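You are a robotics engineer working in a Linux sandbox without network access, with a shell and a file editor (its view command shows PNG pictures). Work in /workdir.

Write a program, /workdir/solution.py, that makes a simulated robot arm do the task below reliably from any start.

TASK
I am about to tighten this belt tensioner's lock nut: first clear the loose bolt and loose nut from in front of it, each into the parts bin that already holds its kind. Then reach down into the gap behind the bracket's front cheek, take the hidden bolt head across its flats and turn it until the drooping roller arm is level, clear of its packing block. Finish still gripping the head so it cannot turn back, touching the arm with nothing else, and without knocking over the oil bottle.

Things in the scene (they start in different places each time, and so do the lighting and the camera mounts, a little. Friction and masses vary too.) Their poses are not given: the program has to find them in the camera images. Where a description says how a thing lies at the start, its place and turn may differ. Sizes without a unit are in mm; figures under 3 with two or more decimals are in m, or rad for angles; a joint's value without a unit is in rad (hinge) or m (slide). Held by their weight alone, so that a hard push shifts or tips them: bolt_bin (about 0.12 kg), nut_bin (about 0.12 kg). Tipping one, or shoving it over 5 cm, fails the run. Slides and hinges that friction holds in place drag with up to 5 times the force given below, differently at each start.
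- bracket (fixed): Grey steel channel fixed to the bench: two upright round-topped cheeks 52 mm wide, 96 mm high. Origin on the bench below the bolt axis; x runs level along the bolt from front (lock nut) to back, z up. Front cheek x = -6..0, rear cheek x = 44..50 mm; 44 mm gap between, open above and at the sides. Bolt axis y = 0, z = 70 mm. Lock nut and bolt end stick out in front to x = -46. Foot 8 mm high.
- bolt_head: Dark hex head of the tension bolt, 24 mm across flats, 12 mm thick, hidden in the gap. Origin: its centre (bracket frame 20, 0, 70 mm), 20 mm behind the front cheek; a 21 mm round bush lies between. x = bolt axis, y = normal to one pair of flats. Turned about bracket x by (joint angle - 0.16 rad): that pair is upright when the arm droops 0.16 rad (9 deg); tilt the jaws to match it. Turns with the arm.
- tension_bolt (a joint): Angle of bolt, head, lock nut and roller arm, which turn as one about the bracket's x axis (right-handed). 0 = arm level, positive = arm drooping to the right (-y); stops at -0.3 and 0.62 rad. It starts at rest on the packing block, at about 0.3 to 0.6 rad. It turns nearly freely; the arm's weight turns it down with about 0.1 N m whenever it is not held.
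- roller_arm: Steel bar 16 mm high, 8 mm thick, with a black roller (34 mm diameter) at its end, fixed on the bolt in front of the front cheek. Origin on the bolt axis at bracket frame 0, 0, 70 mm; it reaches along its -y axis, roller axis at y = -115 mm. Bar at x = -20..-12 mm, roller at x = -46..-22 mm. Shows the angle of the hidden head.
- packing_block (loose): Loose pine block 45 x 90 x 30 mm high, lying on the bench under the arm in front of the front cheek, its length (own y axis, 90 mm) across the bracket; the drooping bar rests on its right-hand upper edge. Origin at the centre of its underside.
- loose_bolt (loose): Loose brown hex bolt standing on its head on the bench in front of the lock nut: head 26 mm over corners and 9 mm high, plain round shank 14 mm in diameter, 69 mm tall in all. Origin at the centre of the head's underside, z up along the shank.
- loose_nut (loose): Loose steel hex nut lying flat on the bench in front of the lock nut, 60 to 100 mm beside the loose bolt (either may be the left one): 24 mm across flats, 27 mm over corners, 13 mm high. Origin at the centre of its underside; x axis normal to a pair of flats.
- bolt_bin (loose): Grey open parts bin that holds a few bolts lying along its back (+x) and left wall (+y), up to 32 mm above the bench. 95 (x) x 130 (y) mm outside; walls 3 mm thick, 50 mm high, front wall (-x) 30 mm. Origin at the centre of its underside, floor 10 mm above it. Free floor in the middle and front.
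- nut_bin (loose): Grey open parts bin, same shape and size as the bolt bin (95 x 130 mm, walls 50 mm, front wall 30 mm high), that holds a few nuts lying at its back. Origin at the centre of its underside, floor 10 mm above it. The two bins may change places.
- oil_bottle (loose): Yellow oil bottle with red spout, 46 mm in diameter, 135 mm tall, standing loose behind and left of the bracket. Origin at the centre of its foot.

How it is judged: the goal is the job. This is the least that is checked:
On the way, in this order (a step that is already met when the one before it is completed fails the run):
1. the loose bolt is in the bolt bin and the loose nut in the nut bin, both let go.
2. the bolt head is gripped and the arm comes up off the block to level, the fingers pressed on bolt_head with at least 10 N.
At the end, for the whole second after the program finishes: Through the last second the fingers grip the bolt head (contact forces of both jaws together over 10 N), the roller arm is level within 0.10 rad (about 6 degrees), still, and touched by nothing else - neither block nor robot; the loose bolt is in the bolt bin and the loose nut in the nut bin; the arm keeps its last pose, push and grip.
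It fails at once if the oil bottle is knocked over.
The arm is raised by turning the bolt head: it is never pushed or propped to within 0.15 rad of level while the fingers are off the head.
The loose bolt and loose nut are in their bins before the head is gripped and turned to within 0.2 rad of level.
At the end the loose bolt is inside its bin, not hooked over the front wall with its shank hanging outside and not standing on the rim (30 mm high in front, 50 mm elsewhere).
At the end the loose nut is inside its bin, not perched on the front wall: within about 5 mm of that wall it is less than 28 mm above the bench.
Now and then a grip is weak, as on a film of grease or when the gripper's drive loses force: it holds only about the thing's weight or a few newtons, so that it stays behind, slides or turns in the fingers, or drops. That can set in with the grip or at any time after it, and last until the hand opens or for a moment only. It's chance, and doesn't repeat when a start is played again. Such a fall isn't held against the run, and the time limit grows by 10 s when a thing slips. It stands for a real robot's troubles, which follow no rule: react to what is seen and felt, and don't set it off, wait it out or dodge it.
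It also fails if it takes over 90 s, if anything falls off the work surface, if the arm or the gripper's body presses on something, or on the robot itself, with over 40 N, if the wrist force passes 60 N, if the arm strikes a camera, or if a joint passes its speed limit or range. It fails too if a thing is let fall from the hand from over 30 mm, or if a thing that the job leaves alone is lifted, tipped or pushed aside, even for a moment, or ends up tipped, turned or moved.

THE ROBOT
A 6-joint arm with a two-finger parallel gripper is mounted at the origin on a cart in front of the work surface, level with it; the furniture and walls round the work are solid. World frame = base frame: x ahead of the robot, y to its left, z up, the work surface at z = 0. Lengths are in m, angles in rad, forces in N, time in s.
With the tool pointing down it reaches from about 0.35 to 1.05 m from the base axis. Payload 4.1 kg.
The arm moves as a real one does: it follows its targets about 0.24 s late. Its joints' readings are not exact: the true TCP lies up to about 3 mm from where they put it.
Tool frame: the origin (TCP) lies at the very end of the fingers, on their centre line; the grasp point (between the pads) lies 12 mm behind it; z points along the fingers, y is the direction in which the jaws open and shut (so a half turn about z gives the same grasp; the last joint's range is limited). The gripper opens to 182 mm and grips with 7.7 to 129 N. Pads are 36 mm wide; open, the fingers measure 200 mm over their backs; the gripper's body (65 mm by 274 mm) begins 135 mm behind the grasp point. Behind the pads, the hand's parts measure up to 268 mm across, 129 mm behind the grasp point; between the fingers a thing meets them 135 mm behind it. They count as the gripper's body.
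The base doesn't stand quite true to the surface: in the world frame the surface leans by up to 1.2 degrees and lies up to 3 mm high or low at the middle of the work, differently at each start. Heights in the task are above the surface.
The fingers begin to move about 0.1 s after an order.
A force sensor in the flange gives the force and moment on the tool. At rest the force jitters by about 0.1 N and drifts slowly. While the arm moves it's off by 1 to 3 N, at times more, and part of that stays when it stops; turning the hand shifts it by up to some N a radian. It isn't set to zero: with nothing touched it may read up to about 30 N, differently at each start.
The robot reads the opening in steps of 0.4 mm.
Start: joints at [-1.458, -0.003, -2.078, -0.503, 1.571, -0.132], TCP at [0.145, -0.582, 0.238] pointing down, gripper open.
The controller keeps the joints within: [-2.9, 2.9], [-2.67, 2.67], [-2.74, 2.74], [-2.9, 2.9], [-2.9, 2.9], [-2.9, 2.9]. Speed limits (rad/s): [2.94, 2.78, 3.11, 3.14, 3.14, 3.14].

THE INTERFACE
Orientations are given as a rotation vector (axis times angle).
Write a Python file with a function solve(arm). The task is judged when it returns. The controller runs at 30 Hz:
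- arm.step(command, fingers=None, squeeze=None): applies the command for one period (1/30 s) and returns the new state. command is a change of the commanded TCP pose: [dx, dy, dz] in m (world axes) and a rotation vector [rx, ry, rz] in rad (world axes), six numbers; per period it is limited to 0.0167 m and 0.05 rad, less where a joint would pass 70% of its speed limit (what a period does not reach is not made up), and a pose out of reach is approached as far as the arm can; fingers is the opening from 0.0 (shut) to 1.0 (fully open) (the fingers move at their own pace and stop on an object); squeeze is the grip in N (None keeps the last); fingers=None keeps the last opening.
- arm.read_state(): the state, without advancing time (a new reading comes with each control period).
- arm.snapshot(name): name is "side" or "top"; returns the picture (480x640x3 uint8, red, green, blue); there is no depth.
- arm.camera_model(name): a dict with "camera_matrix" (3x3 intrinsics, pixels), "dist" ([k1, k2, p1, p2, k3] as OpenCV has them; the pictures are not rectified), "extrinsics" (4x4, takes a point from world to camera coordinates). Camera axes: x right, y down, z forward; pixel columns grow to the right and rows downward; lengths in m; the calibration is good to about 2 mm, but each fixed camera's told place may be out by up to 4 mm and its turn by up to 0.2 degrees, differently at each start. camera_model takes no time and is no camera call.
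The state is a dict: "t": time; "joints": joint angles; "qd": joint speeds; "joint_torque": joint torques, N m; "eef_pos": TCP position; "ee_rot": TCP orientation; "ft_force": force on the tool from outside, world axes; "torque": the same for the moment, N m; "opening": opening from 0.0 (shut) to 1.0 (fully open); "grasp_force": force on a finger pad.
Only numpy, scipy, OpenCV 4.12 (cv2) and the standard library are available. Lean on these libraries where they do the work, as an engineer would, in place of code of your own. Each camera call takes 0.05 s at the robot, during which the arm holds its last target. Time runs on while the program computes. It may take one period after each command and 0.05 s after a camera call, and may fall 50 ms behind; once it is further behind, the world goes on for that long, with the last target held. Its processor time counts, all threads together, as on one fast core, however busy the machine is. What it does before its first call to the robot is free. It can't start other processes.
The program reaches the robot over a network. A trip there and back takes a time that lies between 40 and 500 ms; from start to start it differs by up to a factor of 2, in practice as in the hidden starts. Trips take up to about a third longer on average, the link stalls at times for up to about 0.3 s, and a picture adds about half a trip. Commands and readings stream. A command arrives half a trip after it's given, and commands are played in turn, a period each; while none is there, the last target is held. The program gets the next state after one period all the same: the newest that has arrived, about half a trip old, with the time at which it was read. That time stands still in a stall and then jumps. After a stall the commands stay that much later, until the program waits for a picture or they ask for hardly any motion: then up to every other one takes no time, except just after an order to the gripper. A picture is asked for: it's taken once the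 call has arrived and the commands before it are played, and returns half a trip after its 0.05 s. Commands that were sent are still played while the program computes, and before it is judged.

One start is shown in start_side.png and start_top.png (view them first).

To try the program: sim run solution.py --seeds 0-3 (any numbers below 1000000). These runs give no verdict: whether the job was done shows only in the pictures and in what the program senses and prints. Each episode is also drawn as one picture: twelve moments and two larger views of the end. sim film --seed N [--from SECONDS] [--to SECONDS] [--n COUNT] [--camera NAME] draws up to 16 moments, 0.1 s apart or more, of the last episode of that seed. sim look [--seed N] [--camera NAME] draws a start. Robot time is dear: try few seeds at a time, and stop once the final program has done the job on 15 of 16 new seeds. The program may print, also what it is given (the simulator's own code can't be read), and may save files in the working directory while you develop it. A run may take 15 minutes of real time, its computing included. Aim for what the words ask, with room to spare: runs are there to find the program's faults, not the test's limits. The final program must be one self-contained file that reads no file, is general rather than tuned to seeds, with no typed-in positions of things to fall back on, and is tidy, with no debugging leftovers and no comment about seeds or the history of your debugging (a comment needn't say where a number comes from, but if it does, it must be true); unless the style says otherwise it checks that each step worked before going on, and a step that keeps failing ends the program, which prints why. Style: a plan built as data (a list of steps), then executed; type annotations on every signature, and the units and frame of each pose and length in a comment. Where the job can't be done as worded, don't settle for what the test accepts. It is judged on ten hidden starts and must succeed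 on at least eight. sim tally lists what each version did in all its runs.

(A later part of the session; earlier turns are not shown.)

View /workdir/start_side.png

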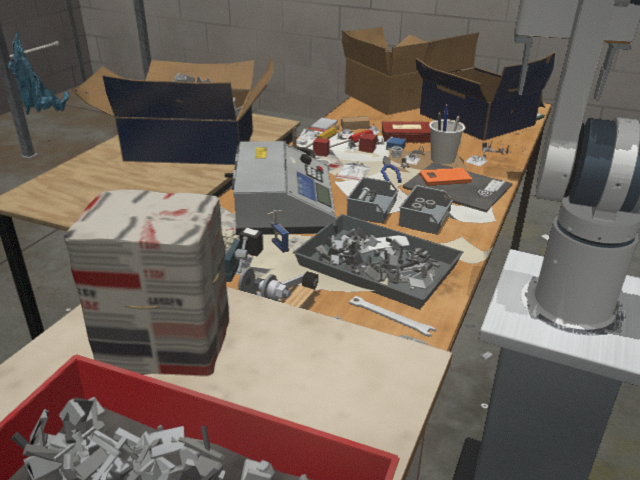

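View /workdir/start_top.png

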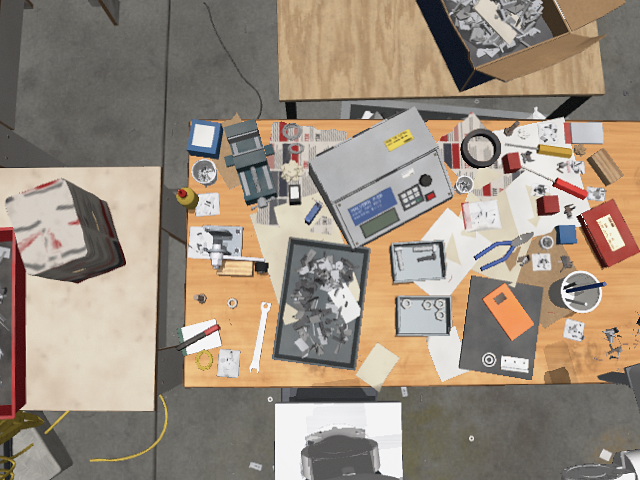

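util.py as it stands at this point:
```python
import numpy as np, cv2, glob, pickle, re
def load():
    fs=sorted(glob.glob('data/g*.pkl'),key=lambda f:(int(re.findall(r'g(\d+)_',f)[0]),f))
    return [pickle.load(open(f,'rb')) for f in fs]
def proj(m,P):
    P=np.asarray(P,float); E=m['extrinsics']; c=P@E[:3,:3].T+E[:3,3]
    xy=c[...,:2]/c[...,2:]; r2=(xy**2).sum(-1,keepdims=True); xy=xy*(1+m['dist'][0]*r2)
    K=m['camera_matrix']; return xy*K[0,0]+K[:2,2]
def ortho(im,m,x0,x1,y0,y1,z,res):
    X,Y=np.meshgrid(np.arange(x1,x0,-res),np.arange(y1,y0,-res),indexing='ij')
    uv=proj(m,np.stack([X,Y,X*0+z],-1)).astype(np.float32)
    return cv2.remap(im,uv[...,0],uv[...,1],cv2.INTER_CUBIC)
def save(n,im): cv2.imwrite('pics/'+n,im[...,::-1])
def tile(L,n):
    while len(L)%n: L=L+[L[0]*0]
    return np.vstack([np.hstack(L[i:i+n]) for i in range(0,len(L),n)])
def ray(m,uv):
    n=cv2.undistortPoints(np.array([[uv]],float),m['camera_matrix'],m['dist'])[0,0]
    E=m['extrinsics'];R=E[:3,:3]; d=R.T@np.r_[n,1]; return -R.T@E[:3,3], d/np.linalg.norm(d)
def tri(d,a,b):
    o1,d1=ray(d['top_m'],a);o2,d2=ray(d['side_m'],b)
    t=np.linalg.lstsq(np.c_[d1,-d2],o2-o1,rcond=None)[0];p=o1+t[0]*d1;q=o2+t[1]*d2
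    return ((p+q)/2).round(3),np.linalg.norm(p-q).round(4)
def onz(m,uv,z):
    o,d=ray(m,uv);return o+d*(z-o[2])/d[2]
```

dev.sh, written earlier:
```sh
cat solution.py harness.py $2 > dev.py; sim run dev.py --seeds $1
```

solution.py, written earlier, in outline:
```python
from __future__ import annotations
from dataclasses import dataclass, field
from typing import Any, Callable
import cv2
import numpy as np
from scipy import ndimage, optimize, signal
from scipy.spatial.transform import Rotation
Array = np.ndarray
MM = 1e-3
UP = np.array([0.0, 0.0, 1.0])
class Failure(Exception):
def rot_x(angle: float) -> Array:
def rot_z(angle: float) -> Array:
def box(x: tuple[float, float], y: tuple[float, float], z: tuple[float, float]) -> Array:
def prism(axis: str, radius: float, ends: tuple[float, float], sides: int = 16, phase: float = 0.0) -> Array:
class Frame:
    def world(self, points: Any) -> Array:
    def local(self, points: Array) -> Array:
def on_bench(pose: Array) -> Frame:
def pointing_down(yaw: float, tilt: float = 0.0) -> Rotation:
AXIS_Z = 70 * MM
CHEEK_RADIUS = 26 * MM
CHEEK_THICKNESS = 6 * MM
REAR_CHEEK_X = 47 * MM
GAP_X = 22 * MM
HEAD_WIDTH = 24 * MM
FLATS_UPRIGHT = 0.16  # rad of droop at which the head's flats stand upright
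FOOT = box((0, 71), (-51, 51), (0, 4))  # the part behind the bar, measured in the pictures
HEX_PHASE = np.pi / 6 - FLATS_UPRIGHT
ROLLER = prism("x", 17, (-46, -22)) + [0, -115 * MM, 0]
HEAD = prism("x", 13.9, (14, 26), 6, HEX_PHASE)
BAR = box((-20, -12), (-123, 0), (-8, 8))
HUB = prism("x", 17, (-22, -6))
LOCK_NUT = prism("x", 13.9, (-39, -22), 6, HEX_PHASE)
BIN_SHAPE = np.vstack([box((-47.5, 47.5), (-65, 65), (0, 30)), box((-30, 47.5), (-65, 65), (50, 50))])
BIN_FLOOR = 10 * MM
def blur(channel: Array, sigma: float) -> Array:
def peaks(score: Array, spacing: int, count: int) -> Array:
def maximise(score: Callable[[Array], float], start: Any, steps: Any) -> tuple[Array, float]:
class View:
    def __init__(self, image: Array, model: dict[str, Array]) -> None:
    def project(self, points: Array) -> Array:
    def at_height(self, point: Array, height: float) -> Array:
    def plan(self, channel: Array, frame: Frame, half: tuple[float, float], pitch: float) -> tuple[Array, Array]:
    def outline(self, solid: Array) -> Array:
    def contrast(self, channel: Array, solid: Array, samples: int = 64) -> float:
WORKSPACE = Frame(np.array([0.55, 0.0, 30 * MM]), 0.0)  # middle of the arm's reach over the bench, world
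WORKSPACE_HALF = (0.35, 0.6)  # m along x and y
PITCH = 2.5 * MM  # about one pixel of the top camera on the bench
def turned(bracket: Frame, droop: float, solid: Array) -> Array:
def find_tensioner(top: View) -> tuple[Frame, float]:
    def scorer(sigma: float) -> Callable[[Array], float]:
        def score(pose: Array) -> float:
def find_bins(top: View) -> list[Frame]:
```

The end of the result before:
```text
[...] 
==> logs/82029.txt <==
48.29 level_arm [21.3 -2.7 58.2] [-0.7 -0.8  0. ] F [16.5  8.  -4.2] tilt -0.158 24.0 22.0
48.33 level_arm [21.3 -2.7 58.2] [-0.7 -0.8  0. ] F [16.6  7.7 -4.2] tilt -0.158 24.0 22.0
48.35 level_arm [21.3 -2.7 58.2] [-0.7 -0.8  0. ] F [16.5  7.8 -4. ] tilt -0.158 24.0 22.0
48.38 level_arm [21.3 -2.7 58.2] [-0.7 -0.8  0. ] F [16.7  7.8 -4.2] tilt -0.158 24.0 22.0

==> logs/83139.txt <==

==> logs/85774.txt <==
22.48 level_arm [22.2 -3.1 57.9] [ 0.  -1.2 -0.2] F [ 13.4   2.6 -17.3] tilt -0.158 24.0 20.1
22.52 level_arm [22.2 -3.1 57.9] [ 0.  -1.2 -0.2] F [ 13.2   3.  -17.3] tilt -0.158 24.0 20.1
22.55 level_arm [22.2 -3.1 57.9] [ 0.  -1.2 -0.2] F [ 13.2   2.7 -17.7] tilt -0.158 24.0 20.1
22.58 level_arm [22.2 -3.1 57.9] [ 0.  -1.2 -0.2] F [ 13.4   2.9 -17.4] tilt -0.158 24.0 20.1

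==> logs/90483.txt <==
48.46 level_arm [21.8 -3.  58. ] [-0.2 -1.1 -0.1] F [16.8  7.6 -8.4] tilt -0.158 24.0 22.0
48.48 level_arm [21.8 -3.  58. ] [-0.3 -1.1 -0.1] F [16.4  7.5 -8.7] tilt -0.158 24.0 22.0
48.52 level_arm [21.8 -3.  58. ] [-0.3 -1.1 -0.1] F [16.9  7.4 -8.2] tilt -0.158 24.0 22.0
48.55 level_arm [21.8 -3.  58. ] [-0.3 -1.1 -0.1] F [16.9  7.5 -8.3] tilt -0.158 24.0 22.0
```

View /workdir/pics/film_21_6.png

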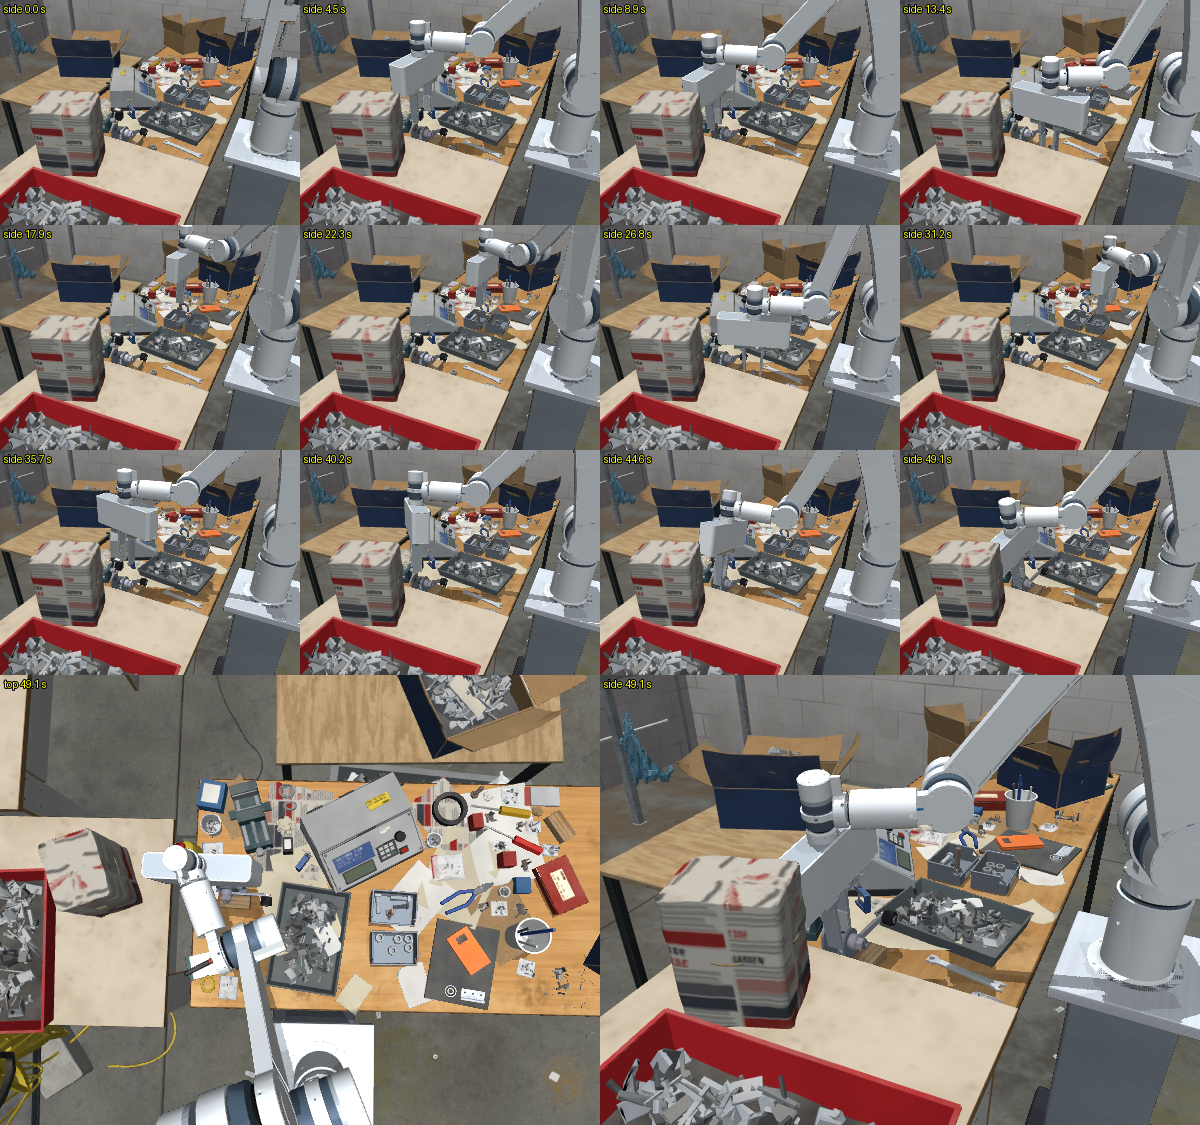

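```bash
cd /workdir; cat > t4.py <<'E'
from util import *
from solution import *
import sys
def draw(v,S,c,w=(50,40),f=5):
    u,vv=v.project(c).astype(int);o=np.array([u-w[0],vv-w[1]])
    im=cv2.resize((255*(v.image[o[1]:o[1]+2*w[1],o[0]:o[0]+2*w[0]]/255)**.6).astype('uint8'),None,fx=f,fy=f,interpolation=cv2.INTER_CUBIC)
    for s in S: cv2.polylines(im,[np.round(((v.outline(s)-o+.5)*f-.5)*16).astype(np.int32)],True,(0,255,0),1,cv2.LINE_AA,4)
    return im
def block(v,b):
    W=blur(v.warmth,.7)
    sol=lambda y:b.world(box((-53,-8),(y,y+90),(0,30)))
    ys=np.arange(-110,-45,.25)
    w,g=v.plan(v.warmth,Frame(b.world([-.038,-.075,.0]),b.yaw),(.008,.035),.0005)
    pr=w.mean(0); dd=-np.gradient(ndimage.gaussian_filter1d(pr,2)); dd[:35]=0
    return pr,b.local(g[0])[:,1]
L=[]
for k in sys.argv[1:]:
    d=pickle.load(open(f'logs/{k}.pkl','rb'));P=d['pics']
    top=View(*P[0][2:]);s0=View(*P[1][2:]);s1=View(*P[-1][2:])
    b,th=find_tensioner(top);W=blur(top.warmth,.7)
    sol=lambda p:b.world(box((-22.5,22.5),(-45,45),(0,30))@rot_z(p[2]).T+[p[0],p[1],0])
    p,sc=max((maximise(lambda p:top.contrast(W,sol(p),128),[-.031,y,0],(MM,2*MM,.01)) for y in np.arange(-.05,0,.008)),key=lambda f:f[1])
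    ye=-(p[1]-.045)*1e3; tb=optimize.brentq(lambda t:ye*np.tan(t)+8/np.cos(t)-40,0,1)
    l0=blur(s0.light,1.);ac=s0.rot[:2]
    sh=max((maximise(lambda p:s0.contrast(l0,turned(b,th,ROLLER)+p@ac),[u,v],(MM,MM)) for u in(-.006,0,.006) for v in (-.006,0,.006)),key=lambda f:f[1])[0]@ac
    t1=seen_droop(s0,s1,b,th)
    print(k,round(th,3),'block',(p*1e3).round(1),round(tb,3),'seen',round(t1,3))
    c=b.origin+[-.02,-.07,.05]
    L+=[draw(top,[sol(p)],c,(40,30),4),draw(s0,[turned(b,th,s)+sh for s in(ROLLER,BAR,LOCK_NUT)],c,(40,30),4),draw(s1,[turned(b,t1,s)+sh for s in(ROLLER,BAR,LOCK_NUT)],c,(40,30),4)]
save('a.png',tile(L,6))
E
python3 t4.py 54522 77498 81940 82029 90483 85774
```

View /workdir/pics/a.png

```text
54522 0.461 block [-33.1 -19.5 -12.1] 0.45 seen 0.07
77498 0.457 block [-33.8 -24.9  15. ] 0.42 seen 0.065
Traceback (most recent call last):
  File "/workdir/t4.py", line 23, in <module>
    ye=-(p[1]-.045)*1e3; tb=optimize.brentq(lambda t:ye*np.tan(t)+8/np.cos(t)-40,0,1)
                            ~~~~~~~~~~~~~~~^^^^^^^^^^^^^^^^^^^^^^^^^^^^^^^^^^^^^^^^^^
ValueError: f(a) and f(b) must have different signs
```

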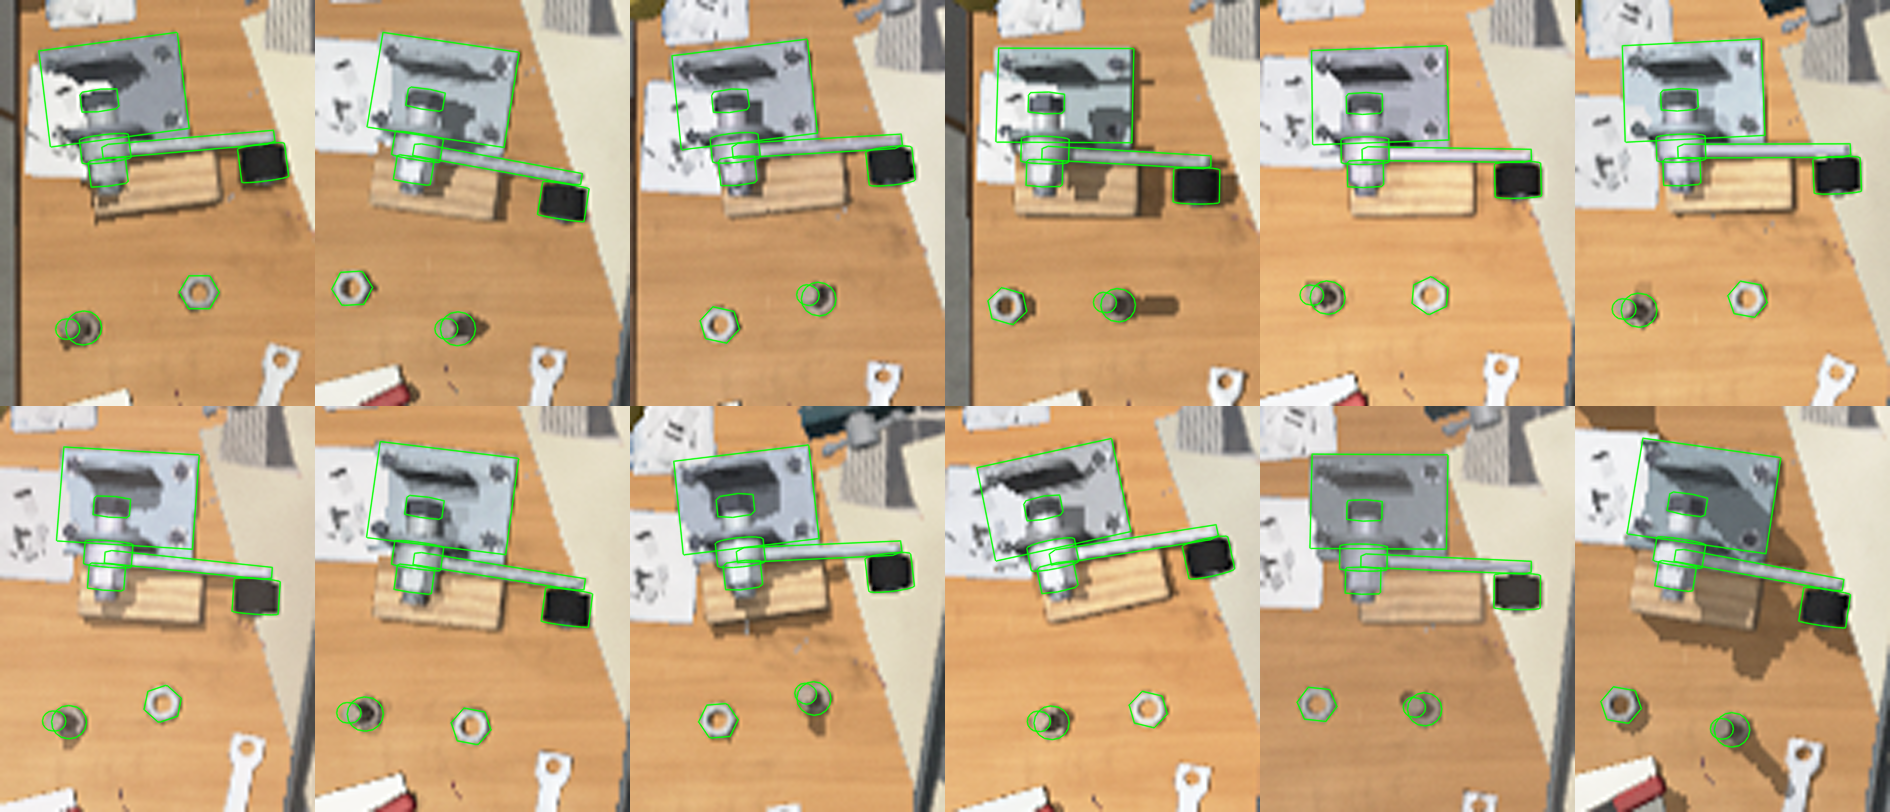

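```bash
cd /workdir; python3 - <<'E'
s=open('t4.py').read()
a=s.index("    p,sc=max(");b=s.index("    l0=")
s=s[:a]+"""    w,g=top.plan(top.warmth,Frame(b.world([-.038,-.068,.0]),b.yaw),(.012,.018),.00025)
    dd=-ndimage.gaussian_filter1d(w.mean(0),5,order=1); ye=-b.local(g[0,dd.argmax()])[1]*1e3; p=np.array([-.033,.045-ye/1e3,0])
    tb=optimize.brentq(lambda t:ye*np.tan(t)+8/np.cos(t)-40,0,1)
"""+s[b:]
open('t4.py','w').write(s)
E
python3 t4.py 54522 77498 81940 82029 90483 85774
```

View /workdir/pics/a.png

```text
54522 0.461 block [-33.  -18.2   0. ] 0.457 seen 0.07
77498 0.457 block [-33.  -24.5   0. ] 0.422 seen 0.065
81940 0.434 block [-33.  -26.2   0. ] 0.413 seen 0.06
82029 0.44 block [-33. -25.   0.] 0.42 seen 0.05
90483 0.468 block [-33.  -14.3   0. ] 0.482 seen -0.015
85774 0.477 block [-33.   -9.2   0. ] 0.516 seen 0.021
```

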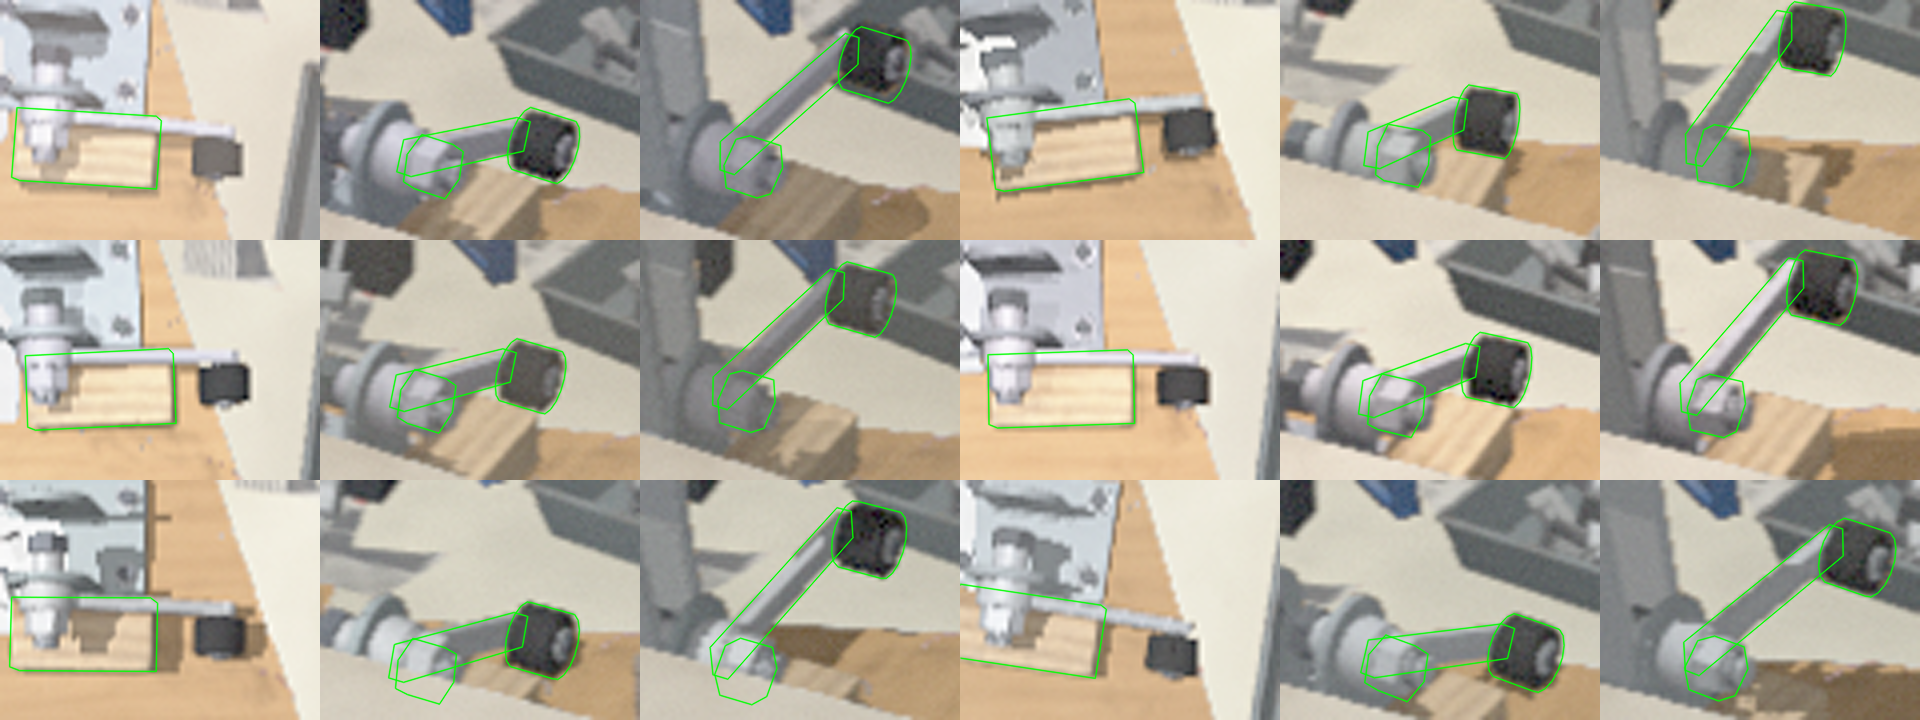

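```bash
cd /workdir; cat > only.py <<'E'
def sq(job):
    r=job.robot
    for q in (15,22,35,60,100):
        r.order_jaws(0.,q); r.wait(.5); v=r.look('side'); r.wait(.1); print(q,round(seen_droop(job.side,v,job.seen,job.droop),3),round(r.opening*1e3,1),(r.force()-r.arm.log[0][2]['ft_force']).round(1))
    r.look('top')
PLAN=[s for s in PLAN if ' bin' not in s.name]+[Step('sq',sq)]
E
sh dev.sh 1 only.py; python3 - <<'E'
from util import *
D=load(); L=[]
def grid(im,z):
    o=ortho(im,m,0.40,0.75,0.40,0.70,z,0.0008).copy()
    for y in np.arange(.45,.7,.05): cv2.line(o,(int((.7-y)/.0008),0),(int((.7-y)/.0008),500),(0,255,0) if abs(y-.5)>.01 else (0,0,255))
    for x in np.arange(.45,.75,.05): cv2.line(o,(0,int((.75-x)/.0008)),(500,int((.75-x)/.0008)),(0,255,0) if abs(x-.5)>.01 else (0,0,255))
    return o
for z in (.15,.35):
  for d in D[:4]:
    m=d['top_m'];L.append(grid(d['top'][0],z))
  P=pickle.load(open('logs/77498.pkl','rb'))['pics'][-1];m=P[3];L.append(grid(P[2],.28 if z>.2 else z))
save('a.png',tile(L,5))
E
```

View /workdir/pics/a.png

```text
seed 1: ran (28.47 s, 0.56 s of it while the program computed)
  peaks (forces smoothed over 0.04 s; joint_speed as a share of its limit): {'wrist_N': 32.93, 'joint_speed': 0.41}
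  printed:
    key 77498
    [0.0] survey the bench True 
       caliper [ 43.4 -31.2  60.8] 53.8
       caliper [ 43.1 -21.2  87.9] 31.3
    [9.5] gauge the bolt axis True off [-0.  -5.2 -2.6] droop 0.457
       caliper [50.3 -0.4 91. ] 6.1
    [14.2] gauge the gap True off [ 0.3 -5.2 -2.6] droop 0.457
    [19.0] straddle the head True 
    The arm is seen +0.067 rad from level.
    [22.9] level the arm True 
    15 0.069 24.0 [18.2 13.1 -3.4]
    22 0.067 24.0 [18.9 13.1 -3.8]
    35 0.065 23.7 [19.6 13.1 -4.3]
    60 0.065 23.7 [19.8 12.8 -4.3]
    100 0.065 23.3 [18.9 13.2 -3.9]
    [27.0] sq True 
    Done: parts in their bins, arm held level.
seed 1 drawn, picture: /workdir/pics/film_22_1.png
1 run
```

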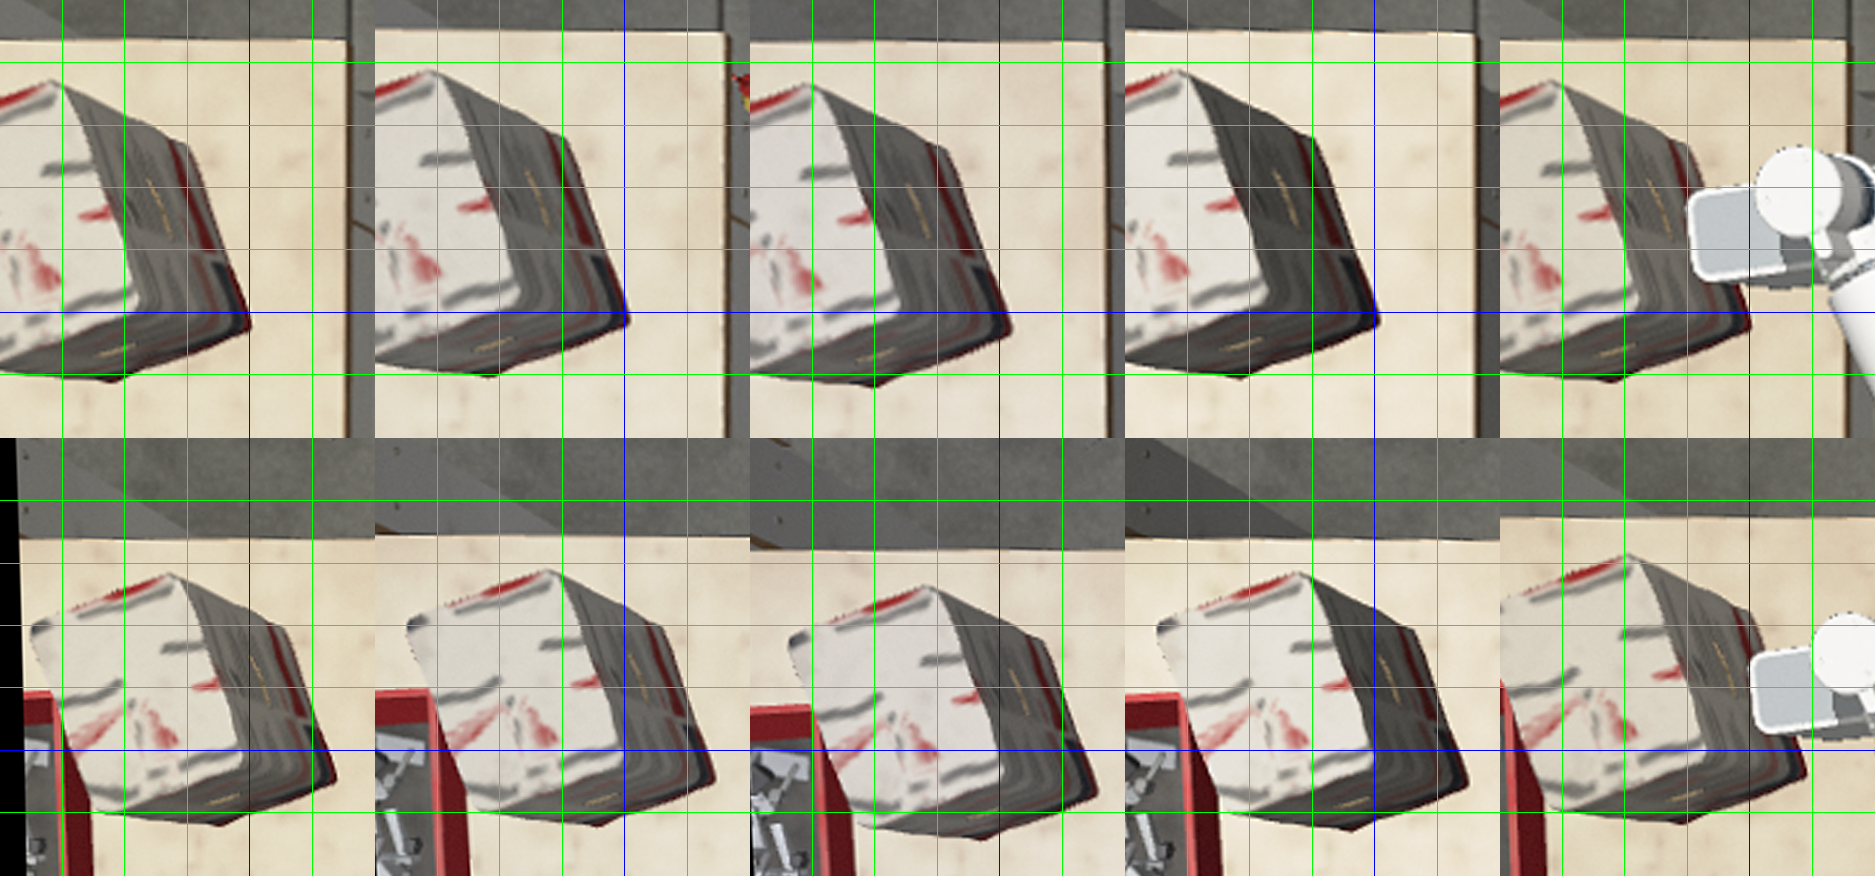

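```bash
cd /workdir; cat > inj.py <<'E'
def drop(job,name,y):
    robot,part=job.robot,job.parts[name]
    tips = job.felt(part.spot.origin) + part.grip_z * UP
    hover(robot, np.append(tips[:2], TRAVEL_Z), pointing_down(part.spot.yaw), part.width[1] + 28 * MM)
    robot.move(tips, speed=0.15); robot.settle(); robot.close(12); robot.rise(.085+part.grip_z)
    floor=part.bin.origin; done=[]
    def u():
        if not done and robot.goal[1]<y: done.append(1); robot.arm.step(np.zeros(6),40/182)
        return False
    robot.move(np.append(floor[:2],robot.goal[2]),pointing_down(0),until=u)
    robot.move(np.array([.1448,-.5818,.2378]),Rotation.from_rotvec(robot.arm.log[0][2]['ee_rot'])); robot.open(.182); robot.settle(); robot.look('top'); robot.look('side')
PLAN=PLAN[:2]+[Step('drop',drop,('bolt',.1)),Step('drop',drop,('nut',.03))]
E
sh dev.sh 4-5 inj.py
```

```text
seed 4: ran (17.47 s, 0.55 s of it while the program computed)
  peaks (forces smoothed over 0.04 s; joint_speed as a share of its limit): {'wrist_N': 9.25, 'joint_speed': 0.37}
  printed:
    key 81940
    [0.0] survey the bench True 
       caliper [ 43.3 -26.9  61. ] 51.9
       caliper [ 42.5 -19.8  87.5] 37.8
    [9.4] gauge the bolt axis True off [ 0.  -0.9 -0.4] droop 0.434
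    Traceback (most recent call last):
      File "/workdir/dev.py", line 685, in solve
        try: _solve(a)
             ~~~~~~^^^
      File "/workdir/dev.py", line 651, in solve
        if not run(step, job):
               ~~~^^^^^^^^^^^
      File "/workdir/dev.py", line 676, in _run2
        ok=_run(step,job); print(f"[{job.robot.state['t']:.1f}] {step.name} {ok}", end=' ')
      File "/workdir/dev.py", line 641, in run
        step.action(job, *step.args)
        ~~~~~~~~~~~^^^^^^^^^^^^^^^^^
      File "/workdir/dev.py", line 699, in drop
        robot.move(np.append(floor[:2],robot.goal[2]),pointing_down(0),until=u)
        ~~~~~~~~~~^^^^^^^^^^^^^^^^^^^^^^^^^^^^^^^^^^^^^^^^^^^^^^^^^^^^^^^^^^^^^
      File "/workdir/dev.py", line 390, in move
        return self.follow(lambda u: (start + u * (position - start), Rotation.from_rotvec(u * turn) * start_rot),
               ~~~~~~~~~~~^^^^^^^^^^^^^^^^^^^^^^^^^^^^^^^^^^^^^^^^^^^^^^^^^^^^^^^^^^^^^^^^^^^^^^^^^^^^^^^^^^^^^^^^
      File "/workdir/dev.py", line 379, in follow
        if until():
           ~~~~~^^
      File "/workdir/dev.py", line 697, in u
        if not done and robot.goal[1]<y: done.append(1); robot.arm.step(np.zeros(6),40/182)
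                                                         ~~~~~~~~~~~~~~^^^^^^^^^^^^^^^^^^^^
      File "/workdir/dev.py", line 667, in step
        st=s.a.step(c,f,q); fr=_sys._getframe(1); r=fr.f_locals['self']; names=[]
                                                    ~~~~~~~~~~~^^^^^^^^
    KeyError: "local variable ''self'' is not defined"
seed 5: ran (17.68 s, 0.59 s of it while the program computed)
  peaks (forces smoothed over 0.04 s; joint_speed as a share of its limit): {'wrist_N': 12.13, 'joint_speed': 0.37}
  printed:
    key 82029
    [0.0] survey the bench True 
       caliper [ 43.3 -27.2  60.9] 51.9
       caliper [ 42.4 -21.4  87.4] 40.5
    [9.5] gauge the bolt axis True off [-0.  -1.2  1.1] droop 0.44
    Traceback (most recent call last):
      File "/workdir/dev.py", line 685, in solve
        try: _solve(a)
             ~~~~~~^^^
      File "/workdir/dev.py", line 651, in solve
        if not run(step, job):
               ~~~^^^^^^^^^^^
      File "/workdir/dev.py", line 676, in _run2
        ok=_run(step,job); print(f"[{job.robot.state['t']:.1f}] {step.name} {ok}", end=' ')
      File "/workdir/dev.py", line 641, in run
        step.action(job, *step.args)
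        ~~~~~~~~~~~^^^^^^^^^^^^^^^^^
      File "/workdir/dev.py", line 699, in drop
        robot.move(np.append(floor[:2],robot.goal[2]),pointing_down(0),until=u)
        ~~~~~~~~~~^^^^^^^^^^^^^^^^^^^^^^^^^^^^^^^^^^^^^^^^^^^^^^^^^^^^^^^^^^^^^
      File "/workdir/dev.py", line 390, in move
        return self.follow(lambda u: (start + u * (position - start), Rotation.from_rotvec(u * turn) * start_rot),
               ~~~~~~~~~~~^^^^^^^^^^^^^^^^^^^^^^^^^^^^^^^^^^^^^^^^^^^^^^^^^^^^^^^^^^^^^^^^^^^^^^^^^^^^^^^^^^^^^^^^
      File "/workdir/dev.py", line 379, in follow
        if until():
           ~~~~~^^
      File "/workdir/dev.py", line 697, in u
        if not done and robot.goal[1]<y: done.append(1); robot.arm.step(np.zeros(6),40/182)
                                                         ~~~~~~~~~~~~~~^^^^^^^^^^^^^^^^^^^^
      File "/workdir/dev.py", line 667, in step
        st=s.a.step(c,f,q); fr=_sys._getframe(1); r=fr.f_locals['self']; names=[]
                                                    ~~~~~~~~~~~^^^^^^^^
    KeyError: "local variable ''self'' is not defined"
seed 4 drawn, picture: /workdir/pics/film_24_4.png
seed 5 drawn, picture: /workdir/pics/film_24_5.png
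2 run
```

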